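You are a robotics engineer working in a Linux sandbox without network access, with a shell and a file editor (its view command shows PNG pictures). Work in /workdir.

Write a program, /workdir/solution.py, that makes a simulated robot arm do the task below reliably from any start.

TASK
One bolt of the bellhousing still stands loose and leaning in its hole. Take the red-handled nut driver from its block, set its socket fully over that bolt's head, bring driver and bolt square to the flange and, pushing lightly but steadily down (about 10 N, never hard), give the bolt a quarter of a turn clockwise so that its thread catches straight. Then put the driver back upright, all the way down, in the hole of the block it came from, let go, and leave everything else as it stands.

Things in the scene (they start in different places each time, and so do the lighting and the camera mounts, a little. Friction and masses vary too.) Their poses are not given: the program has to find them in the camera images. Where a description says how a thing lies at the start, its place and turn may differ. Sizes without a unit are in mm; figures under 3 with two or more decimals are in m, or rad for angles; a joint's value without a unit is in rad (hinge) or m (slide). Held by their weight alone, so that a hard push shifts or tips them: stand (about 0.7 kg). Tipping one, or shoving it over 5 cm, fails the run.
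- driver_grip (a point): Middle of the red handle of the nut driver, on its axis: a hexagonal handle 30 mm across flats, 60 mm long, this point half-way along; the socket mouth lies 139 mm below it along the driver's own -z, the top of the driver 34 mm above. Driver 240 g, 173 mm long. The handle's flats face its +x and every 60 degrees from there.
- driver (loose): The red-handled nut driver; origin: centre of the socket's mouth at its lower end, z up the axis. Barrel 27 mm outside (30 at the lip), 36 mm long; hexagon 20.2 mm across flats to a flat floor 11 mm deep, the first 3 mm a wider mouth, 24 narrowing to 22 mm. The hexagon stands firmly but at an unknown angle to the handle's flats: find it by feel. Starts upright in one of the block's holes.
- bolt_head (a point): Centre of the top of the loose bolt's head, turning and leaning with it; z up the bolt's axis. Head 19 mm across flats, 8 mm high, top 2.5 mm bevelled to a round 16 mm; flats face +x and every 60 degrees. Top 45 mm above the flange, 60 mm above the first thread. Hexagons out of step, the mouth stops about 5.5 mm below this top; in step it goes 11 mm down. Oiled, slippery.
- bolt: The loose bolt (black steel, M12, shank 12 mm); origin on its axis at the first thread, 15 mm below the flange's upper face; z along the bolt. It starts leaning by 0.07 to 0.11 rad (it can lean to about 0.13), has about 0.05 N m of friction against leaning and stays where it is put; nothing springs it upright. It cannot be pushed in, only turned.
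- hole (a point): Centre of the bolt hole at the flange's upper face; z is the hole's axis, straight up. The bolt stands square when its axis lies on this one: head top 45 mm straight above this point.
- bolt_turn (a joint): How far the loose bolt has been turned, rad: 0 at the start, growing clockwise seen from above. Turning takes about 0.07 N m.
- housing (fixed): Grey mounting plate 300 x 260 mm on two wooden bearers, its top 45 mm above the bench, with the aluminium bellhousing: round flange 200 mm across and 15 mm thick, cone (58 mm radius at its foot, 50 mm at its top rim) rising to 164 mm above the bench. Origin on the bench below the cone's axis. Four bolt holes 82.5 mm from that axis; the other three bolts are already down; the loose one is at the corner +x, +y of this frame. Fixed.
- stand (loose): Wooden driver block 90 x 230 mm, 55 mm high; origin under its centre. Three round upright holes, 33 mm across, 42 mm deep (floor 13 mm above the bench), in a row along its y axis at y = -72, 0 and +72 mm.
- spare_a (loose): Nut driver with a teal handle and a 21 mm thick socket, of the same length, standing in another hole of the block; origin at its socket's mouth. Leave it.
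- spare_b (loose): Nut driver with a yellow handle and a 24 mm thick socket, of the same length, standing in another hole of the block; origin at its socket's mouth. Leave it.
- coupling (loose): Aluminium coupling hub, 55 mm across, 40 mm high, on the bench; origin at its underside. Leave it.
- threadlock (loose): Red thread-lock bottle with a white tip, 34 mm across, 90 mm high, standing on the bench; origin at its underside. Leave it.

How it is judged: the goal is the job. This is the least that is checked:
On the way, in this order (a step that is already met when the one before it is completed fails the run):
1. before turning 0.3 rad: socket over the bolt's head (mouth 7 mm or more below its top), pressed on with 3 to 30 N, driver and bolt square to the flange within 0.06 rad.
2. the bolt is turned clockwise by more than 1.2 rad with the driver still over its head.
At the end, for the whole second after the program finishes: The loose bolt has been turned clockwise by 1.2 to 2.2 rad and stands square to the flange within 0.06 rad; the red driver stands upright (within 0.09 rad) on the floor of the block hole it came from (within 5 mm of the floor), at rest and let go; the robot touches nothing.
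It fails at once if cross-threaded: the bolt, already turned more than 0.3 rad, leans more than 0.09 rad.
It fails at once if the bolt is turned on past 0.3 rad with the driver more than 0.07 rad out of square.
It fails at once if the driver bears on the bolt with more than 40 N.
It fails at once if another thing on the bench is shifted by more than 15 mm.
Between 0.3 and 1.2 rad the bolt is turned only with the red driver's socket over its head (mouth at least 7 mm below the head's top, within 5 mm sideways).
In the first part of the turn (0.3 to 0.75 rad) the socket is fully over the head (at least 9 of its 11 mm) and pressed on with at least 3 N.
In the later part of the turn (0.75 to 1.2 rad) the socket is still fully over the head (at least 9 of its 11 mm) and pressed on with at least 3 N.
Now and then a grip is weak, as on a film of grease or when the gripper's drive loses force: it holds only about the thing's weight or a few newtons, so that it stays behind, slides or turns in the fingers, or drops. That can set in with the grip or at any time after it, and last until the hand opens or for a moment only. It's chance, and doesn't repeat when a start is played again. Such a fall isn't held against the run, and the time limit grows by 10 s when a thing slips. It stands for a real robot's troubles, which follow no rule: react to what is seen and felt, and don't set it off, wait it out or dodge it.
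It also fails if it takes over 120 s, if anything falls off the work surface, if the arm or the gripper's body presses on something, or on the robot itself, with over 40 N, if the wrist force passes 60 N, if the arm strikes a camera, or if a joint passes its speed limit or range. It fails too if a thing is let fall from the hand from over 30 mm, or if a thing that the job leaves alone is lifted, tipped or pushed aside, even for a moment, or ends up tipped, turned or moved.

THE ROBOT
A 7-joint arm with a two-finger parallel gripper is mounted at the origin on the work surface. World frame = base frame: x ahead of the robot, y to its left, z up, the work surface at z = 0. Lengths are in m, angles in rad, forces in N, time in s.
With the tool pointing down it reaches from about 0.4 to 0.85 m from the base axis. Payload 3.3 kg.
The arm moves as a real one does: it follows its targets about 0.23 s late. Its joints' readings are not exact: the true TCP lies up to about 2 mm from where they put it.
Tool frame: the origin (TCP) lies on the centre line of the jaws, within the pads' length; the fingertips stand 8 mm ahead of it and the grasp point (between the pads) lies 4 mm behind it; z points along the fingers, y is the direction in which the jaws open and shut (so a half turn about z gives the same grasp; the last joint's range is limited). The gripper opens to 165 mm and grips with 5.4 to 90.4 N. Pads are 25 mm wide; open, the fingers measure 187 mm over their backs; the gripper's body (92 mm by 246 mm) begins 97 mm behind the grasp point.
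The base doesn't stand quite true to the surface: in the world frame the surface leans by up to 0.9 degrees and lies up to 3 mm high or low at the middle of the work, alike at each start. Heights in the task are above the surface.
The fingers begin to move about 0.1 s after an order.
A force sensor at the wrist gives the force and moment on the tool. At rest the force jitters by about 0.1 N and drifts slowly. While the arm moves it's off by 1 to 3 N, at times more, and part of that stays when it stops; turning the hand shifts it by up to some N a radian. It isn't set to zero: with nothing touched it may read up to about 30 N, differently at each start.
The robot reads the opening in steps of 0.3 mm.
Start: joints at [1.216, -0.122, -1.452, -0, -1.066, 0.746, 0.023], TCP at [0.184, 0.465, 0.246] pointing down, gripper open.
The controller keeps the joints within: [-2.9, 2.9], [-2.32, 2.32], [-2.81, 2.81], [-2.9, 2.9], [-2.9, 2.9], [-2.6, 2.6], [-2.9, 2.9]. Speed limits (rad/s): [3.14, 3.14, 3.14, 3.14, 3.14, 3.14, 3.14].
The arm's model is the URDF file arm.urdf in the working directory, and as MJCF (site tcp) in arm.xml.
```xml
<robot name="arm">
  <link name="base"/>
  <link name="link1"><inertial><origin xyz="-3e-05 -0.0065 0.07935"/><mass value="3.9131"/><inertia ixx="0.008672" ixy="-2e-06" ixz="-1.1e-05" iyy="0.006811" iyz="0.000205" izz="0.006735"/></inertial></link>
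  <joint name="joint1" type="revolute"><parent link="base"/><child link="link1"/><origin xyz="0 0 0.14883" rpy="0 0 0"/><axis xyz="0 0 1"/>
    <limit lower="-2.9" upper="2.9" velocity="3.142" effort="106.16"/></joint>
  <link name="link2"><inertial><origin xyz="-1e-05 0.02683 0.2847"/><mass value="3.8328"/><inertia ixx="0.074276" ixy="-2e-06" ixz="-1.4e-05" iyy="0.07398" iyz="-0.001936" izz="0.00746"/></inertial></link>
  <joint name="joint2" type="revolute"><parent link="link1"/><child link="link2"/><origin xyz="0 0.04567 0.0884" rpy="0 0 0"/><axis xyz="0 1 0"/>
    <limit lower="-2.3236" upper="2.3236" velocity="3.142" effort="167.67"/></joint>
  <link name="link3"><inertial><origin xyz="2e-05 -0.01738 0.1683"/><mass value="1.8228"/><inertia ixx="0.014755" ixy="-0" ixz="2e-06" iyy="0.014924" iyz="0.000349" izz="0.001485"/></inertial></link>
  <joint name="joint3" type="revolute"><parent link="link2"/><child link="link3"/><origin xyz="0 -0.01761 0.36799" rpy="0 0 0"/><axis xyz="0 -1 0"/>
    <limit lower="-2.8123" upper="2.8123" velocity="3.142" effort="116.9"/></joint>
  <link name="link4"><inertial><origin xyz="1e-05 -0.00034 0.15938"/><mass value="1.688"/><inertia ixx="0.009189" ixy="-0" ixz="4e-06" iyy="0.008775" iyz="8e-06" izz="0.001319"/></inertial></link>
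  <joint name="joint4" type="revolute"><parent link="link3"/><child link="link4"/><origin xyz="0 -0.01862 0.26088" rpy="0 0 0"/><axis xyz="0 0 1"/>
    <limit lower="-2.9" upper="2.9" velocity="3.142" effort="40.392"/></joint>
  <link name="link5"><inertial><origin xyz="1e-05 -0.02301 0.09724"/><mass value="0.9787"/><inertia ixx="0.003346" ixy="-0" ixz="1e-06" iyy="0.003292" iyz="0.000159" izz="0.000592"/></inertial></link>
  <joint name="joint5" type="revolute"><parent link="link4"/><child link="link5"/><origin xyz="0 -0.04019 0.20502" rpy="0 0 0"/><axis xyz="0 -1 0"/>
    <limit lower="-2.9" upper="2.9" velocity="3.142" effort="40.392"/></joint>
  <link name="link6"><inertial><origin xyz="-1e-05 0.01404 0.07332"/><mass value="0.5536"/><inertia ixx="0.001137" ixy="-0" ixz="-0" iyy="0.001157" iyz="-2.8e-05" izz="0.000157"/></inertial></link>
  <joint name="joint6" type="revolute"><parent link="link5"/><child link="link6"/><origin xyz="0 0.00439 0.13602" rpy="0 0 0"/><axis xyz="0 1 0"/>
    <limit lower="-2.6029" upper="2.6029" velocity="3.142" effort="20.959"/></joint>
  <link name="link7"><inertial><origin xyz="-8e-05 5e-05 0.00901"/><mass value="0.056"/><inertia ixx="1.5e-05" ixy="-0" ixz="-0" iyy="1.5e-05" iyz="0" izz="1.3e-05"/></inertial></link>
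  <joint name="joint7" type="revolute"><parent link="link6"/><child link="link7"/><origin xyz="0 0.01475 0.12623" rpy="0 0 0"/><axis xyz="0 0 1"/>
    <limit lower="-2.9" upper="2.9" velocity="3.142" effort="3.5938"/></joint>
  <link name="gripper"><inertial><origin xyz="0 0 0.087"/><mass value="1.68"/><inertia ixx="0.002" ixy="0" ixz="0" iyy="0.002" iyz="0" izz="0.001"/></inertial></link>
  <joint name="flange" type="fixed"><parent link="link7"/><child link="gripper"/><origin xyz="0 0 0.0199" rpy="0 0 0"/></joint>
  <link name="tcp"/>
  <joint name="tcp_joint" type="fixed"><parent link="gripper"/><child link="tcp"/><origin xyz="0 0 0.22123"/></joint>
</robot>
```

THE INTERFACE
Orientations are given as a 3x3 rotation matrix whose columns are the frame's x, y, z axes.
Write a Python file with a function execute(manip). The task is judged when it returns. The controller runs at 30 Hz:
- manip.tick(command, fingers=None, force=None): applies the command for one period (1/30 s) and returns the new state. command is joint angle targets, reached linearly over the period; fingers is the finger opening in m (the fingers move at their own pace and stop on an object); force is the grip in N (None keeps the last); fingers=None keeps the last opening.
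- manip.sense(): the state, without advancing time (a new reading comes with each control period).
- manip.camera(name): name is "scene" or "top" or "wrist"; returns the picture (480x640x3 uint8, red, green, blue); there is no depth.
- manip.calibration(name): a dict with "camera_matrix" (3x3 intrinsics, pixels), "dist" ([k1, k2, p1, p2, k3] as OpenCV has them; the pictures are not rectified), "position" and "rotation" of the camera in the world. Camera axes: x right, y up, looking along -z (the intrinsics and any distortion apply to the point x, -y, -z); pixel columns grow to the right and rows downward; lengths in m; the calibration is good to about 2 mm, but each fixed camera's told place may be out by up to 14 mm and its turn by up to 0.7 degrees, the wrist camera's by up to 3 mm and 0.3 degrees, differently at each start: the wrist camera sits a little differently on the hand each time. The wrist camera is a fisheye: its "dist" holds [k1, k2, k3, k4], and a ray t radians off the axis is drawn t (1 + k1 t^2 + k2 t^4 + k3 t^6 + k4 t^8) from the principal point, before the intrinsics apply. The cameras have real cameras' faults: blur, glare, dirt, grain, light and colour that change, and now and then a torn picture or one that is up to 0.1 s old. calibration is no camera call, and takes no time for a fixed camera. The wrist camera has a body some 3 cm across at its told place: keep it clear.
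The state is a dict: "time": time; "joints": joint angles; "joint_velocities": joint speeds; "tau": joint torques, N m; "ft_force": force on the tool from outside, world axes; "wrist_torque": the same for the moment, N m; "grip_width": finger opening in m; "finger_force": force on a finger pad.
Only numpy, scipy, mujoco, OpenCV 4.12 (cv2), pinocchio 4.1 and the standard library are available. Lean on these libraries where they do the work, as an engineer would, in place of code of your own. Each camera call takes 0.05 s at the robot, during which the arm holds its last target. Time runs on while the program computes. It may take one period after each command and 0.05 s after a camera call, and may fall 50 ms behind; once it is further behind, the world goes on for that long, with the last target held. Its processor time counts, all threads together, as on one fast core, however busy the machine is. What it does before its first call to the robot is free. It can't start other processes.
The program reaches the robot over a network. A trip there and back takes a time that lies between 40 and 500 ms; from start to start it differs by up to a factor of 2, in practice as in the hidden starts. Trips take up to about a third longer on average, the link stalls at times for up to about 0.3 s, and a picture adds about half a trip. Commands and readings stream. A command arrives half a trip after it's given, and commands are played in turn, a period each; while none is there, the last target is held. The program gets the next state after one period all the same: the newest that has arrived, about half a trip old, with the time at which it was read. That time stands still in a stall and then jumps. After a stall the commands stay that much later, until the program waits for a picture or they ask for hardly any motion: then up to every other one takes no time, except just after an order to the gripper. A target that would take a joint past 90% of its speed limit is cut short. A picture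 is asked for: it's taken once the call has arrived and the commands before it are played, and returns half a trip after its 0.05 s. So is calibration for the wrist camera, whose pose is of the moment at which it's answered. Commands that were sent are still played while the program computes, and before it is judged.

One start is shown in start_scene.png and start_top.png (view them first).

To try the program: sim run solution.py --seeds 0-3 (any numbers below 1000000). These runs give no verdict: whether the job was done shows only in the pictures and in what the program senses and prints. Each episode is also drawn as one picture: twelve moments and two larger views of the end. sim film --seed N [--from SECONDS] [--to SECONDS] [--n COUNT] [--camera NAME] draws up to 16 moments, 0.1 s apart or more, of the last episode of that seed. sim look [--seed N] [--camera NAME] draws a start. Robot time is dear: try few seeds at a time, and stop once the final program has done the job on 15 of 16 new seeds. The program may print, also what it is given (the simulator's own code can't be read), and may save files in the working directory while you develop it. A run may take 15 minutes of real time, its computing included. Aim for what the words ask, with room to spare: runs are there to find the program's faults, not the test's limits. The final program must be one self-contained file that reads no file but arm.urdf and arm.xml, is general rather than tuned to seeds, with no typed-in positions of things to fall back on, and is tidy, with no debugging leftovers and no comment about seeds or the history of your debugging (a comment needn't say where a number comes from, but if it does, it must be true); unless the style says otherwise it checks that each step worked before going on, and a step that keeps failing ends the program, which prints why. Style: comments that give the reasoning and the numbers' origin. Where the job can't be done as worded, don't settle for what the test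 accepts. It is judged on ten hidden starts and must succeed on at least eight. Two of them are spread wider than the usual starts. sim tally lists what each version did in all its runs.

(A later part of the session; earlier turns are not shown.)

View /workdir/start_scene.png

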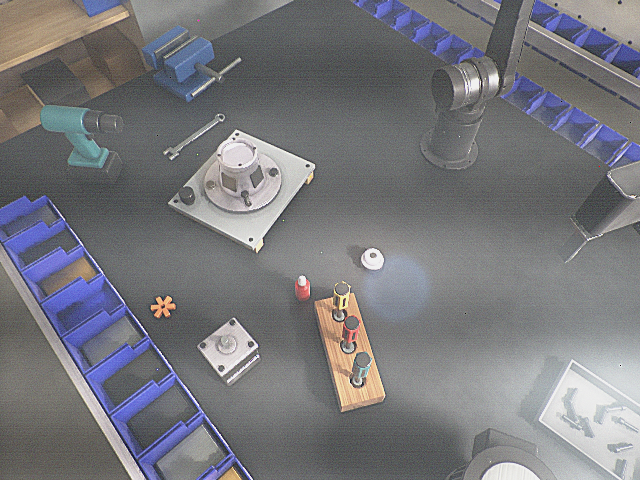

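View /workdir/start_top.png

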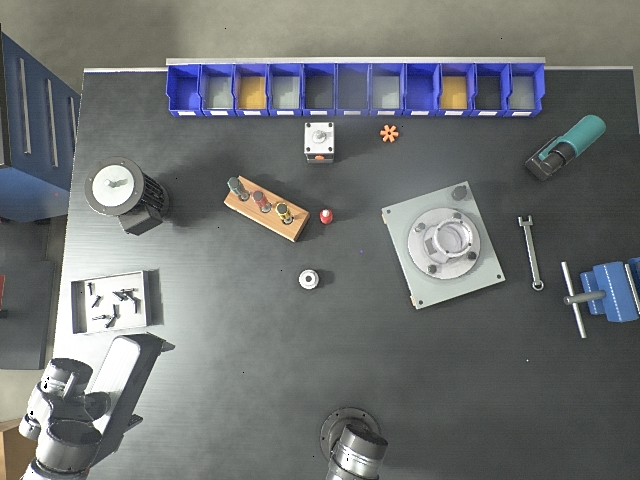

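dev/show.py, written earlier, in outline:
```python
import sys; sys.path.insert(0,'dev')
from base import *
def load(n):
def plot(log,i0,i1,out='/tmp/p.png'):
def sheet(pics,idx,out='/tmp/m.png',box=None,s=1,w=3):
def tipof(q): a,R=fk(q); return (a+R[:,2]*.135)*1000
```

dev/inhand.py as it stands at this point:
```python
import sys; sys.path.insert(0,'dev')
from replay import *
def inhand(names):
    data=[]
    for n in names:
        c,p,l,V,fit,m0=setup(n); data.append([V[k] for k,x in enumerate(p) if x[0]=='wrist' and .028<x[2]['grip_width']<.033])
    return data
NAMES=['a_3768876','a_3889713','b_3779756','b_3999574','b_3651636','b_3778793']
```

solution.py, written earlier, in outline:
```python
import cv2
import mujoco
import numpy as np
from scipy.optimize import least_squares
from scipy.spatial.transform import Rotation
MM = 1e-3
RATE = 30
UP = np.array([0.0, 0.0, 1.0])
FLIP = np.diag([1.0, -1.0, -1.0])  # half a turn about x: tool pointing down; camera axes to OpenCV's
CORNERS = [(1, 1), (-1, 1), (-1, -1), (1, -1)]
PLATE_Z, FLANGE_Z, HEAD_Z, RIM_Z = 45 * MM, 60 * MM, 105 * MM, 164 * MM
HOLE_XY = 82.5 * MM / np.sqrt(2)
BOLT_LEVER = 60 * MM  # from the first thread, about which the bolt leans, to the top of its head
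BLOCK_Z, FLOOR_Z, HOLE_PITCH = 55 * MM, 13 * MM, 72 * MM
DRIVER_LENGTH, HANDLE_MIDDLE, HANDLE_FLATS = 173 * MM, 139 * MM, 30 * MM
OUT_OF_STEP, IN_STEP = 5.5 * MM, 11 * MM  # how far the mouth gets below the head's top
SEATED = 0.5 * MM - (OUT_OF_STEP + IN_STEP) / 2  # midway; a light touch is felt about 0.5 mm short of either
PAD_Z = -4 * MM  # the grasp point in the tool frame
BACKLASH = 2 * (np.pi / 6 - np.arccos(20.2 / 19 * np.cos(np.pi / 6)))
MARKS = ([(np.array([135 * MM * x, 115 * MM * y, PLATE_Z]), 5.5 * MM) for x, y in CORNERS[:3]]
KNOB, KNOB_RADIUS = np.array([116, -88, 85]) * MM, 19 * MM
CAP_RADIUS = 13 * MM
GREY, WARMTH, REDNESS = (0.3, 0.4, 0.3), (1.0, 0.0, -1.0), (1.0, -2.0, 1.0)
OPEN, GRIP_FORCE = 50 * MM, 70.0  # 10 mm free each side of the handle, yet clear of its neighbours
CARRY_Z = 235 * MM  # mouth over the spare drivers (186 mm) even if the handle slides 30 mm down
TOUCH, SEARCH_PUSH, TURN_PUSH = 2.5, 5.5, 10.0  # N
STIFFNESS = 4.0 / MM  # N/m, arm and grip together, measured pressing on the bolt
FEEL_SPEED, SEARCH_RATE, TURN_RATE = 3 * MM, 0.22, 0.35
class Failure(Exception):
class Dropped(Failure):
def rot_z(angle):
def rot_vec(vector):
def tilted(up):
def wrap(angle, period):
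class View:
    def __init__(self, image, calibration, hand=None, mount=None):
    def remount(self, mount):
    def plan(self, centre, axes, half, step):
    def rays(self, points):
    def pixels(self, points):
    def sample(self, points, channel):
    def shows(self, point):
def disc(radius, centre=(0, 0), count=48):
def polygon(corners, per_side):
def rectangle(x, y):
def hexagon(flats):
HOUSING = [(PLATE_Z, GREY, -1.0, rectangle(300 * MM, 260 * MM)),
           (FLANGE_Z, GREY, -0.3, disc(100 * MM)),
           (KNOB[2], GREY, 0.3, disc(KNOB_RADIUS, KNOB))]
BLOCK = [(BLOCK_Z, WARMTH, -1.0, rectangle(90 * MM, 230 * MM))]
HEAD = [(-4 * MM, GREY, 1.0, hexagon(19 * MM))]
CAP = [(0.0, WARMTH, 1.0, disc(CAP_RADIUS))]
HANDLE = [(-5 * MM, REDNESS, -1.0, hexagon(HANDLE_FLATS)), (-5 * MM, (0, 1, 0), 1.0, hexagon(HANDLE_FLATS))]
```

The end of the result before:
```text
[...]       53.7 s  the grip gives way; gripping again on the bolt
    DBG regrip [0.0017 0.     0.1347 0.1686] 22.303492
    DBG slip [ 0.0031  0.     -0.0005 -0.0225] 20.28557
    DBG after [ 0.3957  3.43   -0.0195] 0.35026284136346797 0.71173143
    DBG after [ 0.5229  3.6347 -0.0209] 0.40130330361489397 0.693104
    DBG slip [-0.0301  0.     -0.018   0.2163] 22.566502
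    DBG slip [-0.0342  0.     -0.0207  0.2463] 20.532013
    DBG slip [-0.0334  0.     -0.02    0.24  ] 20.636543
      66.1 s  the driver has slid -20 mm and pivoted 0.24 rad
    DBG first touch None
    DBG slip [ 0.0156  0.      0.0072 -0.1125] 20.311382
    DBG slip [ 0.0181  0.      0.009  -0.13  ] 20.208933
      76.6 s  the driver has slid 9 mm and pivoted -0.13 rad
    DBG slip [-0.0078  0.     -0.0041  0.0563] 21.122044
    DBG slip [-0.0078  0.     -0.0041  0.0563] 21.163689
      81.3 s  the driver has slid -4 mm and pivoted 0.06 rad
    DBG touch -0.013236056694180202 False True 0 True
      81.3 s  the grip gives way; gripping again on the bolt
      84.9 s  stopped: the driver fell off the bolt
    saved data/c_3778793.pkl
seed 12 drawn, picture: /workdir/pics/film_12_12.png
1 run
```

```bash
cd /workdir; cat > /tmp/t.py <<'E'
import sys; sys.path.insert(0,'dev'); sys.path.insert(0,'.')
from show import *
import solution as S
c,p,l=load('c_3778793'); idx=[k for k,x in enumerate(p) if x[0]=='wrist' and x[2]['grip_width']<.034]; print([(k,p[k][2]['time'],p[k][2]['grip_width']) for k in idx])
rows=[]
for I in (idx[2:8],idx[8:14]):
    ims=[p[k][1][222:312,272:332] for k in I]
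    rows.append(np.hstack([cv2.resize(x[...,::-1],None,fx=5,fy=5,interpolation=cv2.INTER_CUBIC) for x in ims]))
    rows.append(np.hstack([cv2.resize(np.dstack([(x@np.float32(S.REDNESS)*2+50).clip(0,255).astype(np.uint8)]*3),None,fx=5,fy=5,interpolation=cv2.INTER_CUBIC) for x in ims]))
cv2.imwrite('/tmp/m.png',np.vstack(rows)); plot2(l,34,60)
E
python3 /tmp/t.py
```

View /tmp/m.png

View /tmp/p.png

```text
[(10, 23.3417, 0.029736), (11, 24.6417, 0.029736), (12, 27.5333, 0.029736), (13, 35.4167, 0.029736), (14, 42.8083, 0.029736), (15, 43.3083, 0.029736), (16, 51.9917, 0.029736), (17, 52.525, 0.029736), (18, 56.1917, 0.029736), (19, 57.675, 0.029736), (20, 60.8833, 0.029736), (21, 63.0167, 0.029736), (22, 65.1417, 0.029736), (23, 65.6167, 0.029736), (24, 66.0583, 0.029736), (25, 75.8917, 0.029736), (26, 76.5917, 0.029736), (27, 80.8167, 0.029736), (28, 81.35, 0.029736)]
```

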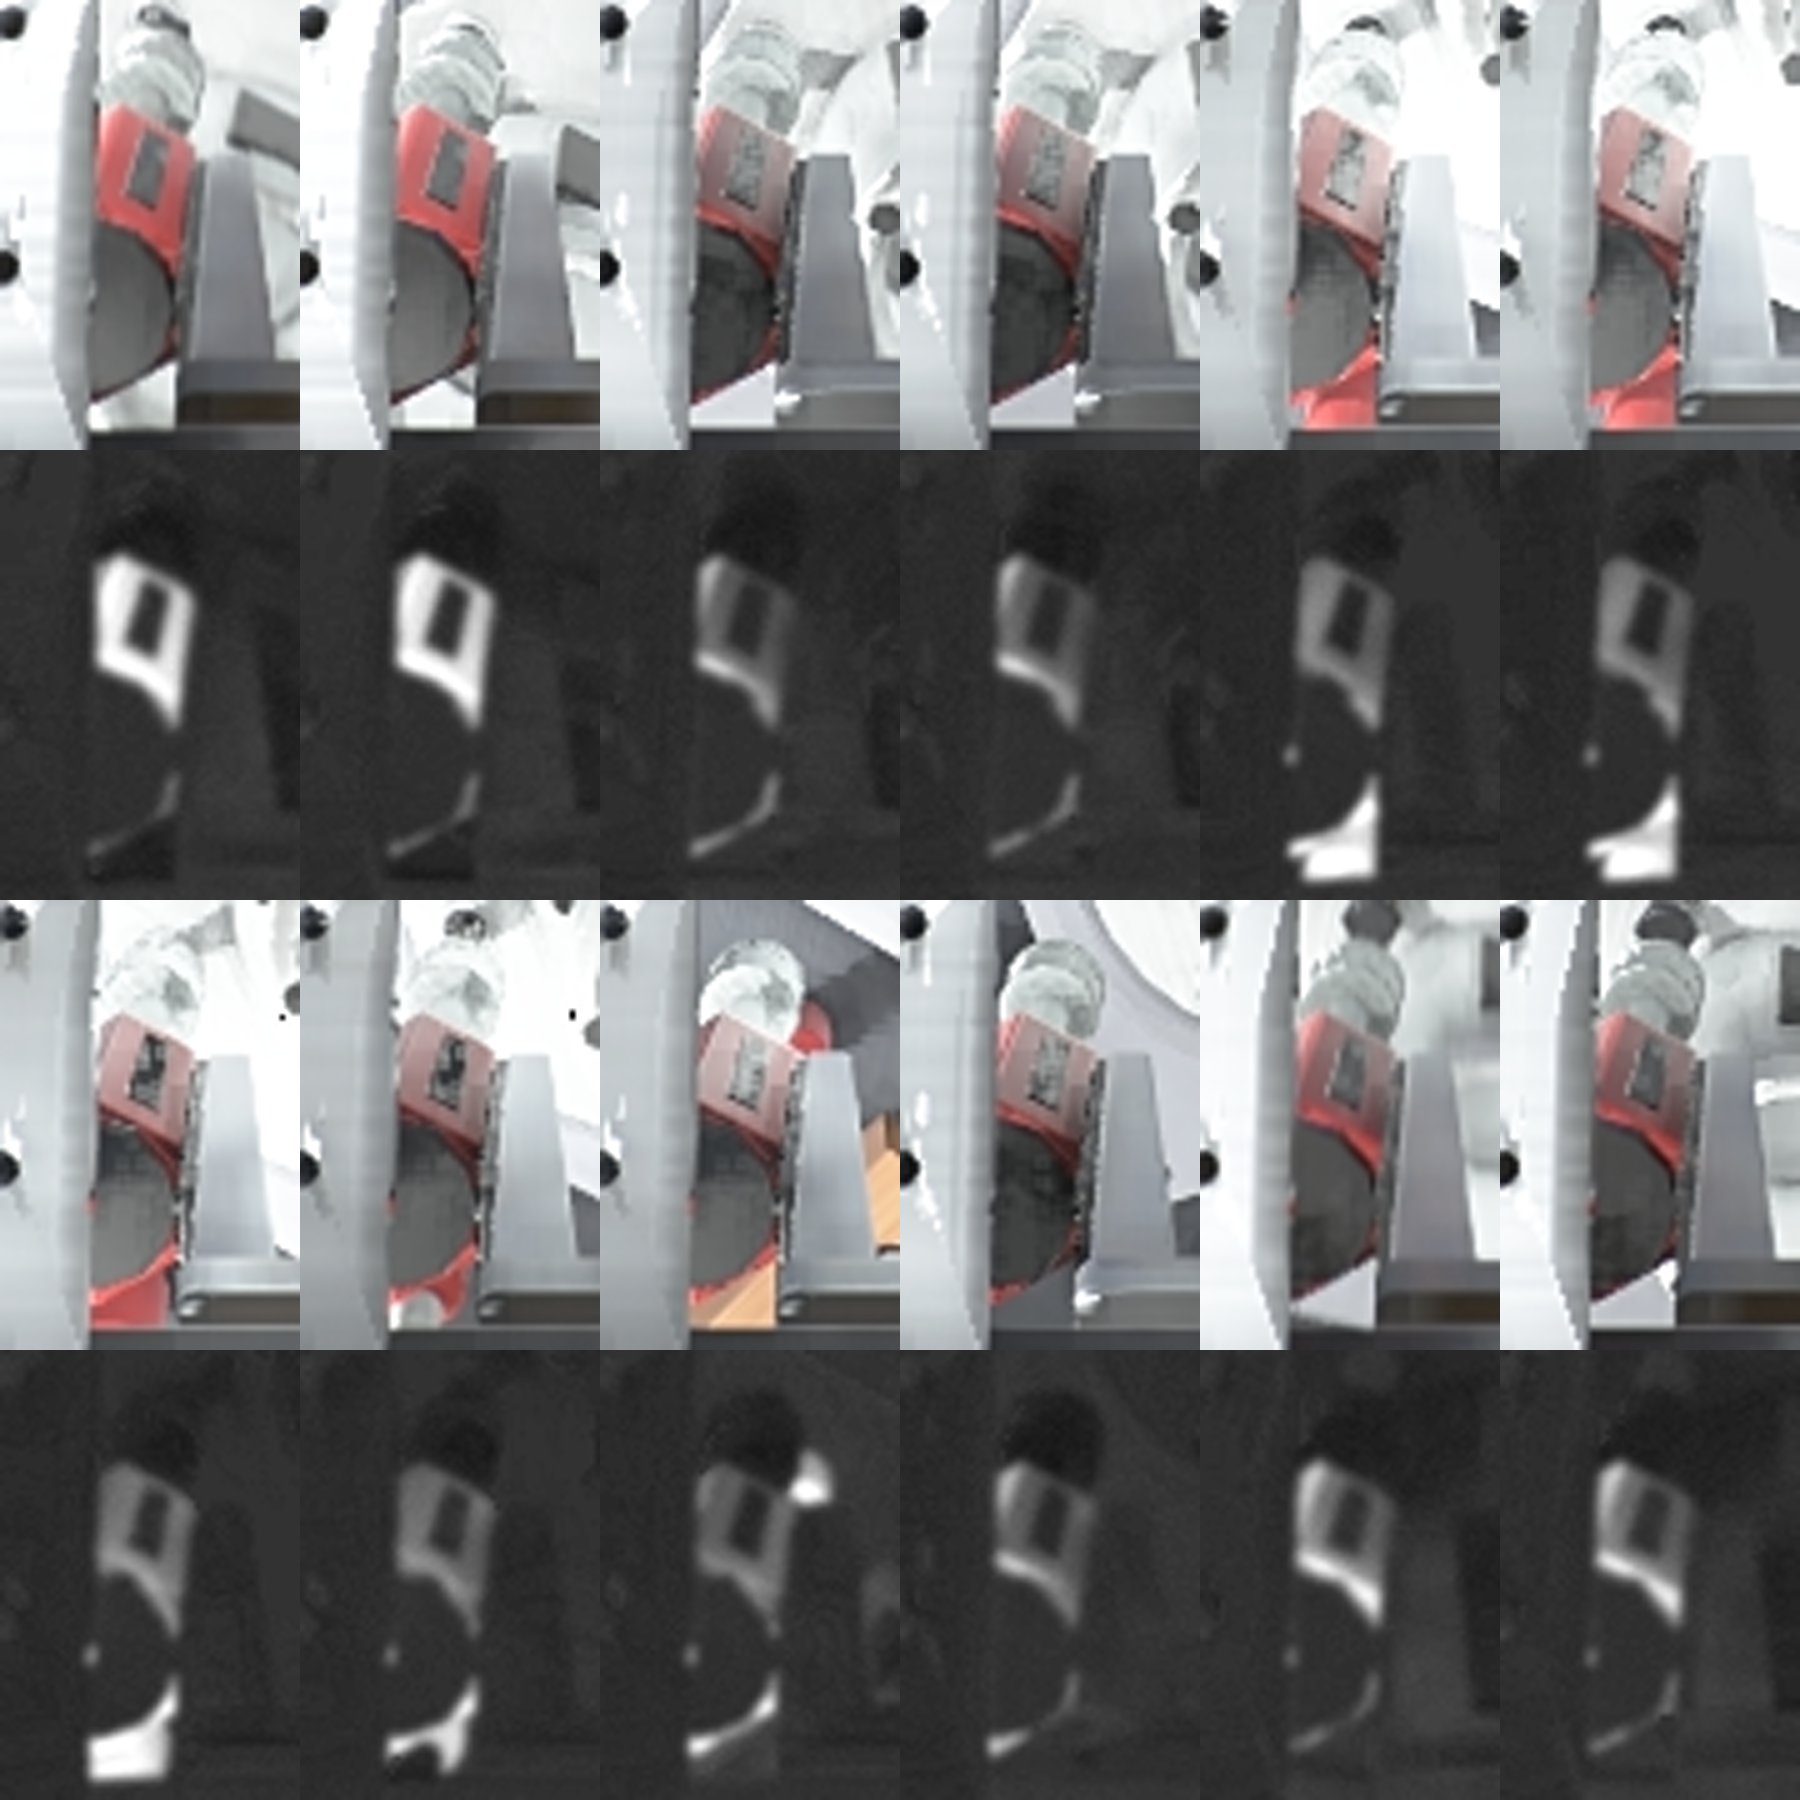

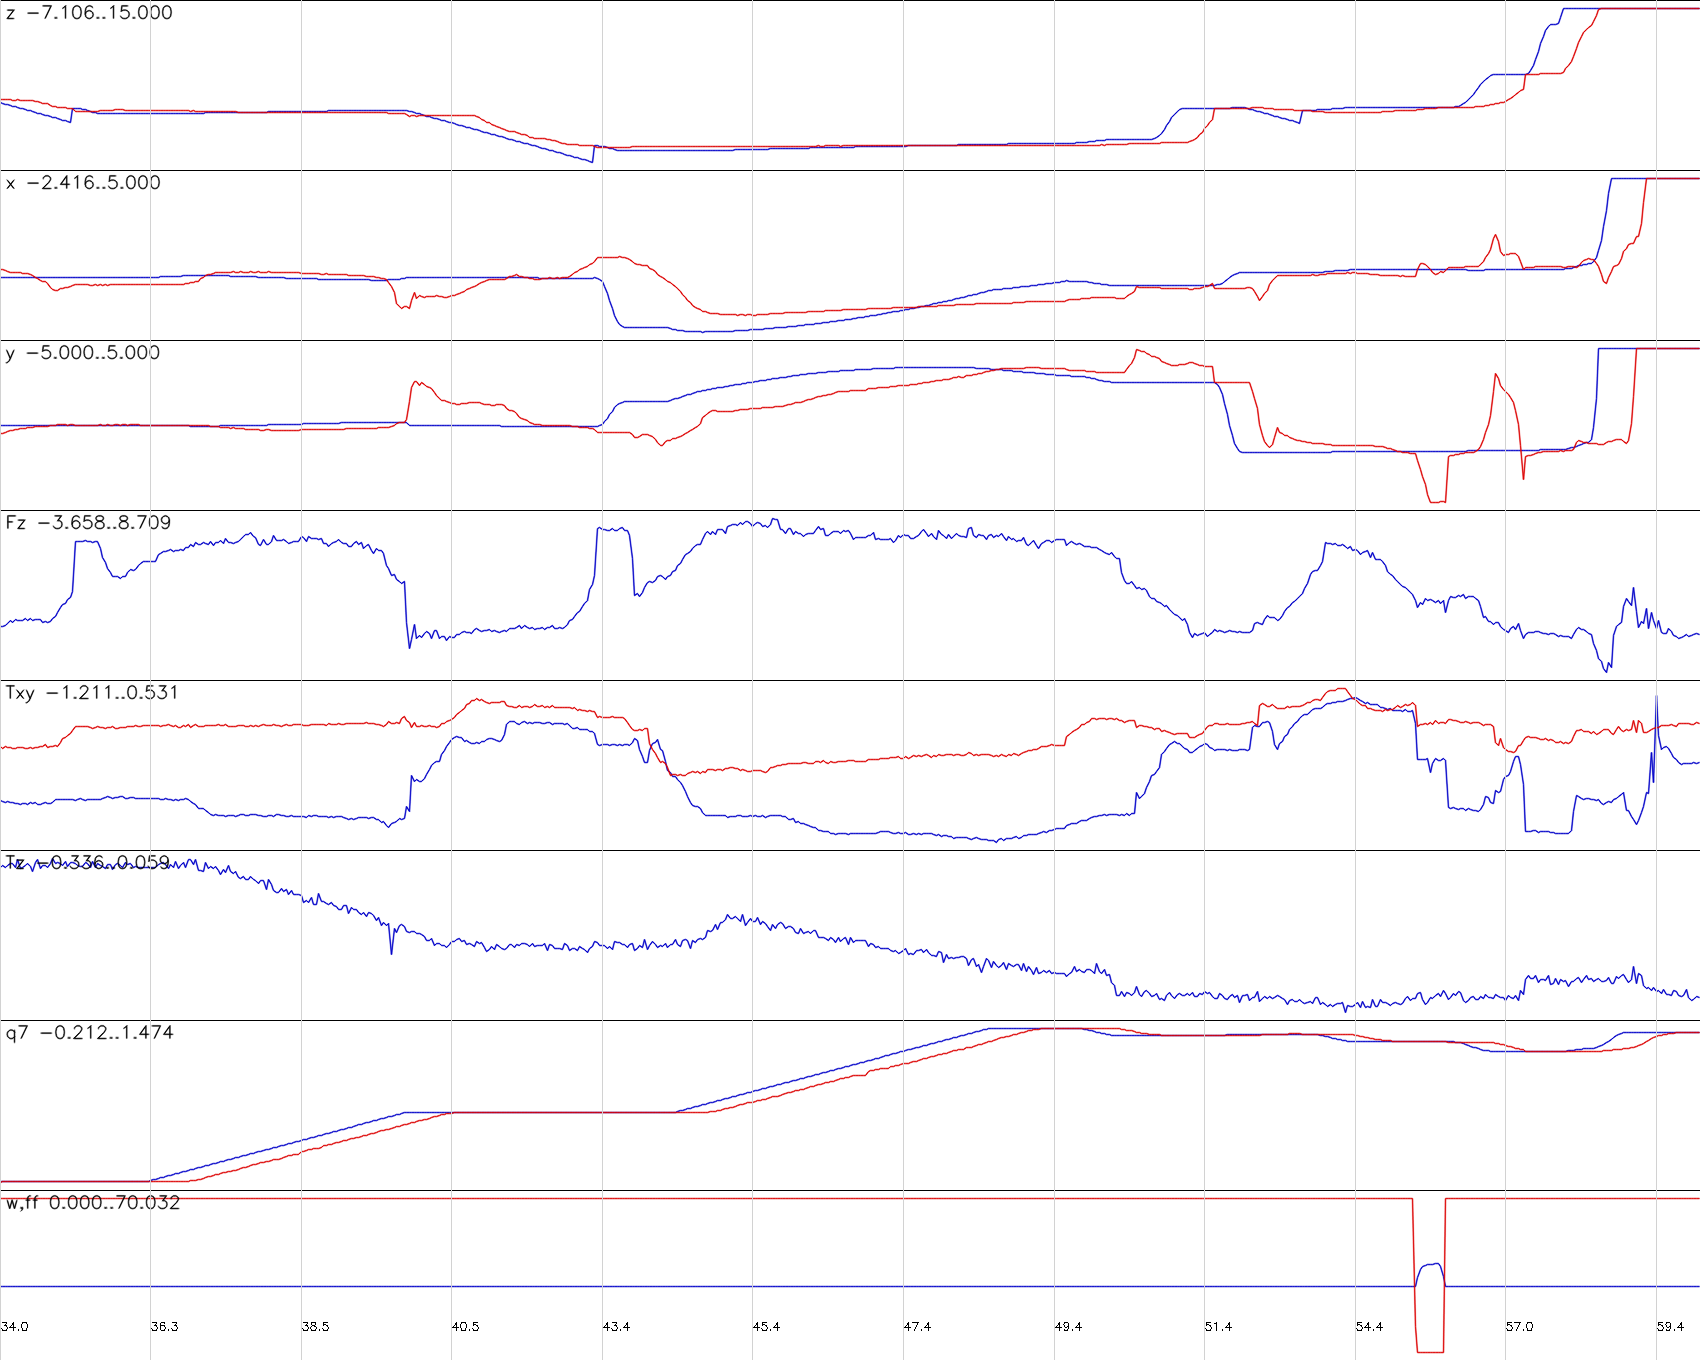

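```bash
cd /workdir; sed -i "s/^NAMES=.*/NAMES=['a_3768876','a_3889713','b_3779756','b_3999574','b_3651636','b_3778793','c_3778793','c_3967718']/" dev/inhand.py; cat > /tmp/t.py <<'E'
import sys; sys.path.insert(0,'dev')
from inhand import *
import time
np.set_printoptions(precision=1,linewidth=220)
data=inhand(NAMES); MM=1e-3
data[6]=data[6][:8]
N=8
def flat(a,b,d):
    p=np.linspace(a,b,N)[:,None]+np.array([d,np.negative(d)])
    return np.dstack([np.full((N,2),15.),p])@S.rot_z(np.radians(150)).T*MM
def arc(r,h,a,b,d):
    return np.array([[((r+k*d)*np.cos(t),(r+k*d)*np.sin(t),h) for k in (1,-1)] for t in np.radians(np.linspace(a,b,N))])*MM
BASE=[flat((-6,109),(6,109),(0,2.8)),flat((-1.5,119),(1.5,119),(0,-2.8)),flat((-1.5,159),(1.5,159),(0,2.8)),flat((2.75,124),(2.75,154),(.85,0)),flat((-2.75,124),(-2.75,154),(-.85,0))]
SOCK=[arc(15,1,125,205,1),arc(13,36,125,205,1),arc(6,39,125,205,1)]
def fit(view,grip,freedoms,RED,GR,c0,wr,wg,z):
    position, rotation = view.hand
    def steps(grips,pairs,ch):
        pairs=np.array(pairs)
        axes = S.rot_vec(np.outer(-grips[:, 3], [0, 1, 0])) @ S.FLIP
        v=view.sample(position + (grips[:, None, :3] + pairs.reshape(-1,3) @ axes.transpose(0, 2, 1)) @ rotation.T, ch).reshape(len(grips),len(pairs),N,2)
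        return v[...,0]-v[...,1]
    directions, spans = map(np.array, zip(*freedoms))
    grid = np.stack(np.meshgrid(*[np.linspace(-1, 1, 41)] * len(spans)), -1).reshape(-1, len(spans))
    def score(G,c):
        r=steps(G,RED,S.REDNESS); g=np.abs(steps(G,GR,S.GREY))
        return (r/(np.abs(r)+c)).mean((1,2)),(g/(g+2*np.median(g)+.5)).mean((1,2)),r
    G=grip+(grid*spans)@directions; a,b,r=score(G,c0); k=(a+wr*b).argmax(); q=a[k]
    G=G[k]+(z*grid*spans)@directions; a,b,r=score(G,c0); r=r.mean(2); r=(r/np.maximum(r.max(0),3)).mean(1)
    return np.r_[G[(r+wg*b).argmax()],q]
CAPN=arc(13.3,169,110,180,.7)
for name,RED,GR,c0,wr,wg,z in (('base',BASE,SOCK,8,0,.7,.07),('cap',BASE+[CAPN],SOCK,8,0,.7,.07),('cap+far',BASE+[CAPN],SOCK+[arc(13,173,10,90,.7)],8,.5,1,.07),('cap+near',BASE+[CAPN],SOCK+[arc(13,173,10,90,.7),arc(13.3,169,110,180,.7)],8,.5,1.2,.07),('cap+far w1.5',BASE+[CAPN],SOCK+[arc(13,173,10,90,.7)],8,.5,1.5,.07)):
    print(name); al=[];t=time.time()
    for d in data:
        g0=fit(d[0],S.NOMINAL_GRIP,[(S.SLIDE,.006),(S.SIDEWAYS,.0015)],RED,GR,c0,wr,wg,z)[:4]
        G=np.array([fit(v,g0,[(S.SLIDE,.036),(S.PIVOT,.25)],RED,GR,c0,wr,wg,z)-np.r_[g0,0] for v in d[1:]])*1000; al+=list(G[:,2:4])
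        print('  ',(g0-S.NOMINAL_GRIP)[1:3]*1000,'slide',G[:,2].min().round(1),G[:,2].max().round(1),'q',G[:,4].min().round(),'pitch',G[:,3].round())
    print(np.sqrt(np.mean(np.square(al),0)),np.abs(al).max(0),(time.time()-t)/len(al))
E
python3 /tmp/t.py
```

```text
base
   [0.2 1. ] slide -0.9 0.3 q 406.0 pitch [-2.  8.  8. -1. -5.]
   [-0.6 -1.7] slide 0.4 0.5 q 658.0 pitch [-2. -2. -5. -5. -4.]
   [-0.2  0.4] slide -0.1 0.4 q 622.0 pitch [ 0.  2.  8.  0. -2.  4.  6.  8. -2.  4.  4. -2.  0.]
   [-0.2 -1.5] slide -0.4 0.3 q 666.0 pitch [ 3.  2. -3.  2. 17. -4.  3. 11.]
   [ 0.  -0.2] slide -0.4 0.0 q 683.0 pitch [-1.  0. -1.  1. -3.  5. 11.]
   [-0.3 -1.2] slide 0.0 0.4 q 819.0 pitch [ -5.  -5.  -5.  -5.   3.  -3.  -2. -15. -15. -13.  -3.  -5.   0. -15.]
   [-0.2 -1.4] slide -2.2 0.8 q 574.0 pitch [ -4.  -4.   1.  12.  20. -13. -14.]
   [-0.2 -1. ] slide -0.3 -0.3 q 819.0 pitch [-3.]
[0.5 7.1] [ 2.2 20. ] 0.039874279499053956
cap
   [0.1 1.2] slide -0.1 0.5 q 385.0 pitch [-3. -3. -4. -4. -7.]
   [-0.5 -0.8] slide 0.3 0.8 q 652.0 pitch [-5. -9. -7. -9. -5.]
   [-0.3  0.3] slide 0.0 1.0 q 590.0 pitch [ 0. -4. -6. -5. -3.  1.  2. -2. -7.  1. -3. -5. -2.]
   [-0.3 -1.2] slide -0.3 0.3 q 648.0 pitch [  1.  -5.  -5.  -2. -17.  -5.   0.  -2.]
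   [0.  0.5] slide -0.5 0.4 q 668.0 pitch [-3.  0. -6.  1. -4.  0.  8.]
   [-0.2 -1.1] slide 0.0 1.0 q 799.0 pitch [ -5. -12. -10. -12. -16. -17.  -5. -15. -16. -14.  -8.  -8.  -5. -15.]
   [-0.1 -1. ] slide 0.3 1.2 q 574.0 pitch [ -5. -12.  -2.  -9. -10. -15. -15.]
   [-0.2 -1.5] slide 0.0 0.0 q 774.0 pitch [0.]
[0.6 8.1] [ 1.2 16.9] 0.045152517159779866
cap+far
   [0.5 2.4] slide -1.0 0.4 q 378.0 pitch [-5. -3. -3. -4. -9.]
   [-0.2 -0.6] slide 0.4 1.2 q 641.0 pitch [ -6.  -6. -11. -11.  -9.]
   [-0.5 -0.2] slide 0.0 1.7 q 589.0 pitch [ 0. -2. -5. -3. -2.  2.  4. -1. -6.  0. -2. -4.  1.]
   [-0.6 -2. ] slide 0.0 1.4 q 642.0 pitch [  2.  -5.  -4.  -2. -17.  -7.   1.  -1.]
   [0.3 1.2] slide -1.0 0.0 q 659.0 pitch [-3. -1. -8. -5. -5.  0. -4.]
   [-0.2 -1.2] slide -0.2 1.3 q 777.0 pitch [ -5. -11.  -8. -12. -16. -18.  -3. -15. -17. -13.  -7.  -7.  -4. -14.]
   [-0.2 -1.4] slide 0.1 1.0 q 574.0 pitch [ -5. -10.  -1.  -5.  -5. -15. -15.]
   [-0.2 -1.5] slide 0.0 0.0 q 774.0 pitch [-1.]
[0.7 8. ] [ 1.7 17.7] 0.04811219771703084
cap+near
   [0.4 2.6] slide -0.6 0.0 q 379.0 pitch [-5. -4. -8. -6. -9.]
   [-0.1 -1.2] slide 1.0 1.9 q 644.0 pitch [ -8. -10. -12. -11.  -8.]
   [-0.2  0.9] slide -0.3 0.8 q 587.0 pitch [-3.  1. -5. -6. -5.  0.  2. -3. -9.  0.  1. -7. -1.]
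   [-0.1 -0. ] slide -1.2 0.1 q 645.0 pitch [-3. -5. -5.  1.  0. -6. -2. -5.]
   [0.2 1.5] slide -1.0 0.0 q 665.0 pitch [-3. -2. -7. -6. -6.  0. -4.]
   [-0.3 -1.5] slide 0.1 1.7 q 792.0 pitch [ -7.  -8. -12. -13. -18. -17.  -8. -15. -17. -15.  -8.  -8. -17. -14.]
   [-0.2 -1.4] slide 0.6 1.3 q 559.0 pitch [ -6. -12.  -2. -10. -10. -15. -14.]
   [-0.  -0.3] slide 0.0 0.0 q 769.0 pitch [-3.]
[0.9 8.7] [ 1.9 18. ] 0.052533153692881265
cap+far w1.5
   [0.6 2.4] slide -1.4 0.4 q 374.0 pitch [-5. -2. -3. -3. -9.]
   [-0.2 -0.6] slide 0.1 1.2 q 641.0 pitch [ -6.  -7. -12. -11.  -8.]
   [-0.5 -0.2] slide 0.0 1.8 q 589.0 pitch [ 0. -2. -3. -3. -3.  2.  4. -3. -6.  0. -2. -4.  1.]
   [-0.6 -2. ] slide 0.0 1.5 q 642.0 pitch [  2.  -5.  -4.  -2. -18.  -8.   1.  11.]
   [0.3 1.2] slide -1.0 0.3 q 658.0 pitch [-3. -1. -8. -5. -5.  0.  8.]
   [-0.2 -1.2] slide -0.5 1.5 q 777.0 pitch [ -4. -11.  -7. -10. -18. -18.  -3. -15. -18. -13.  -5.  -7.  -4. -14.]
   [-0.2 -1.4] slide 0.0 0.9 q 574.0 pitch [ -4. -10.  -1.  -5.  -5. -15. -15.]
   [-0.2 -1.3] slide 0.0 0.0 q 774.0 pitch [-1.]
[0.7 8.2] [ 1.8 18. ] 0.04852293729782105
```

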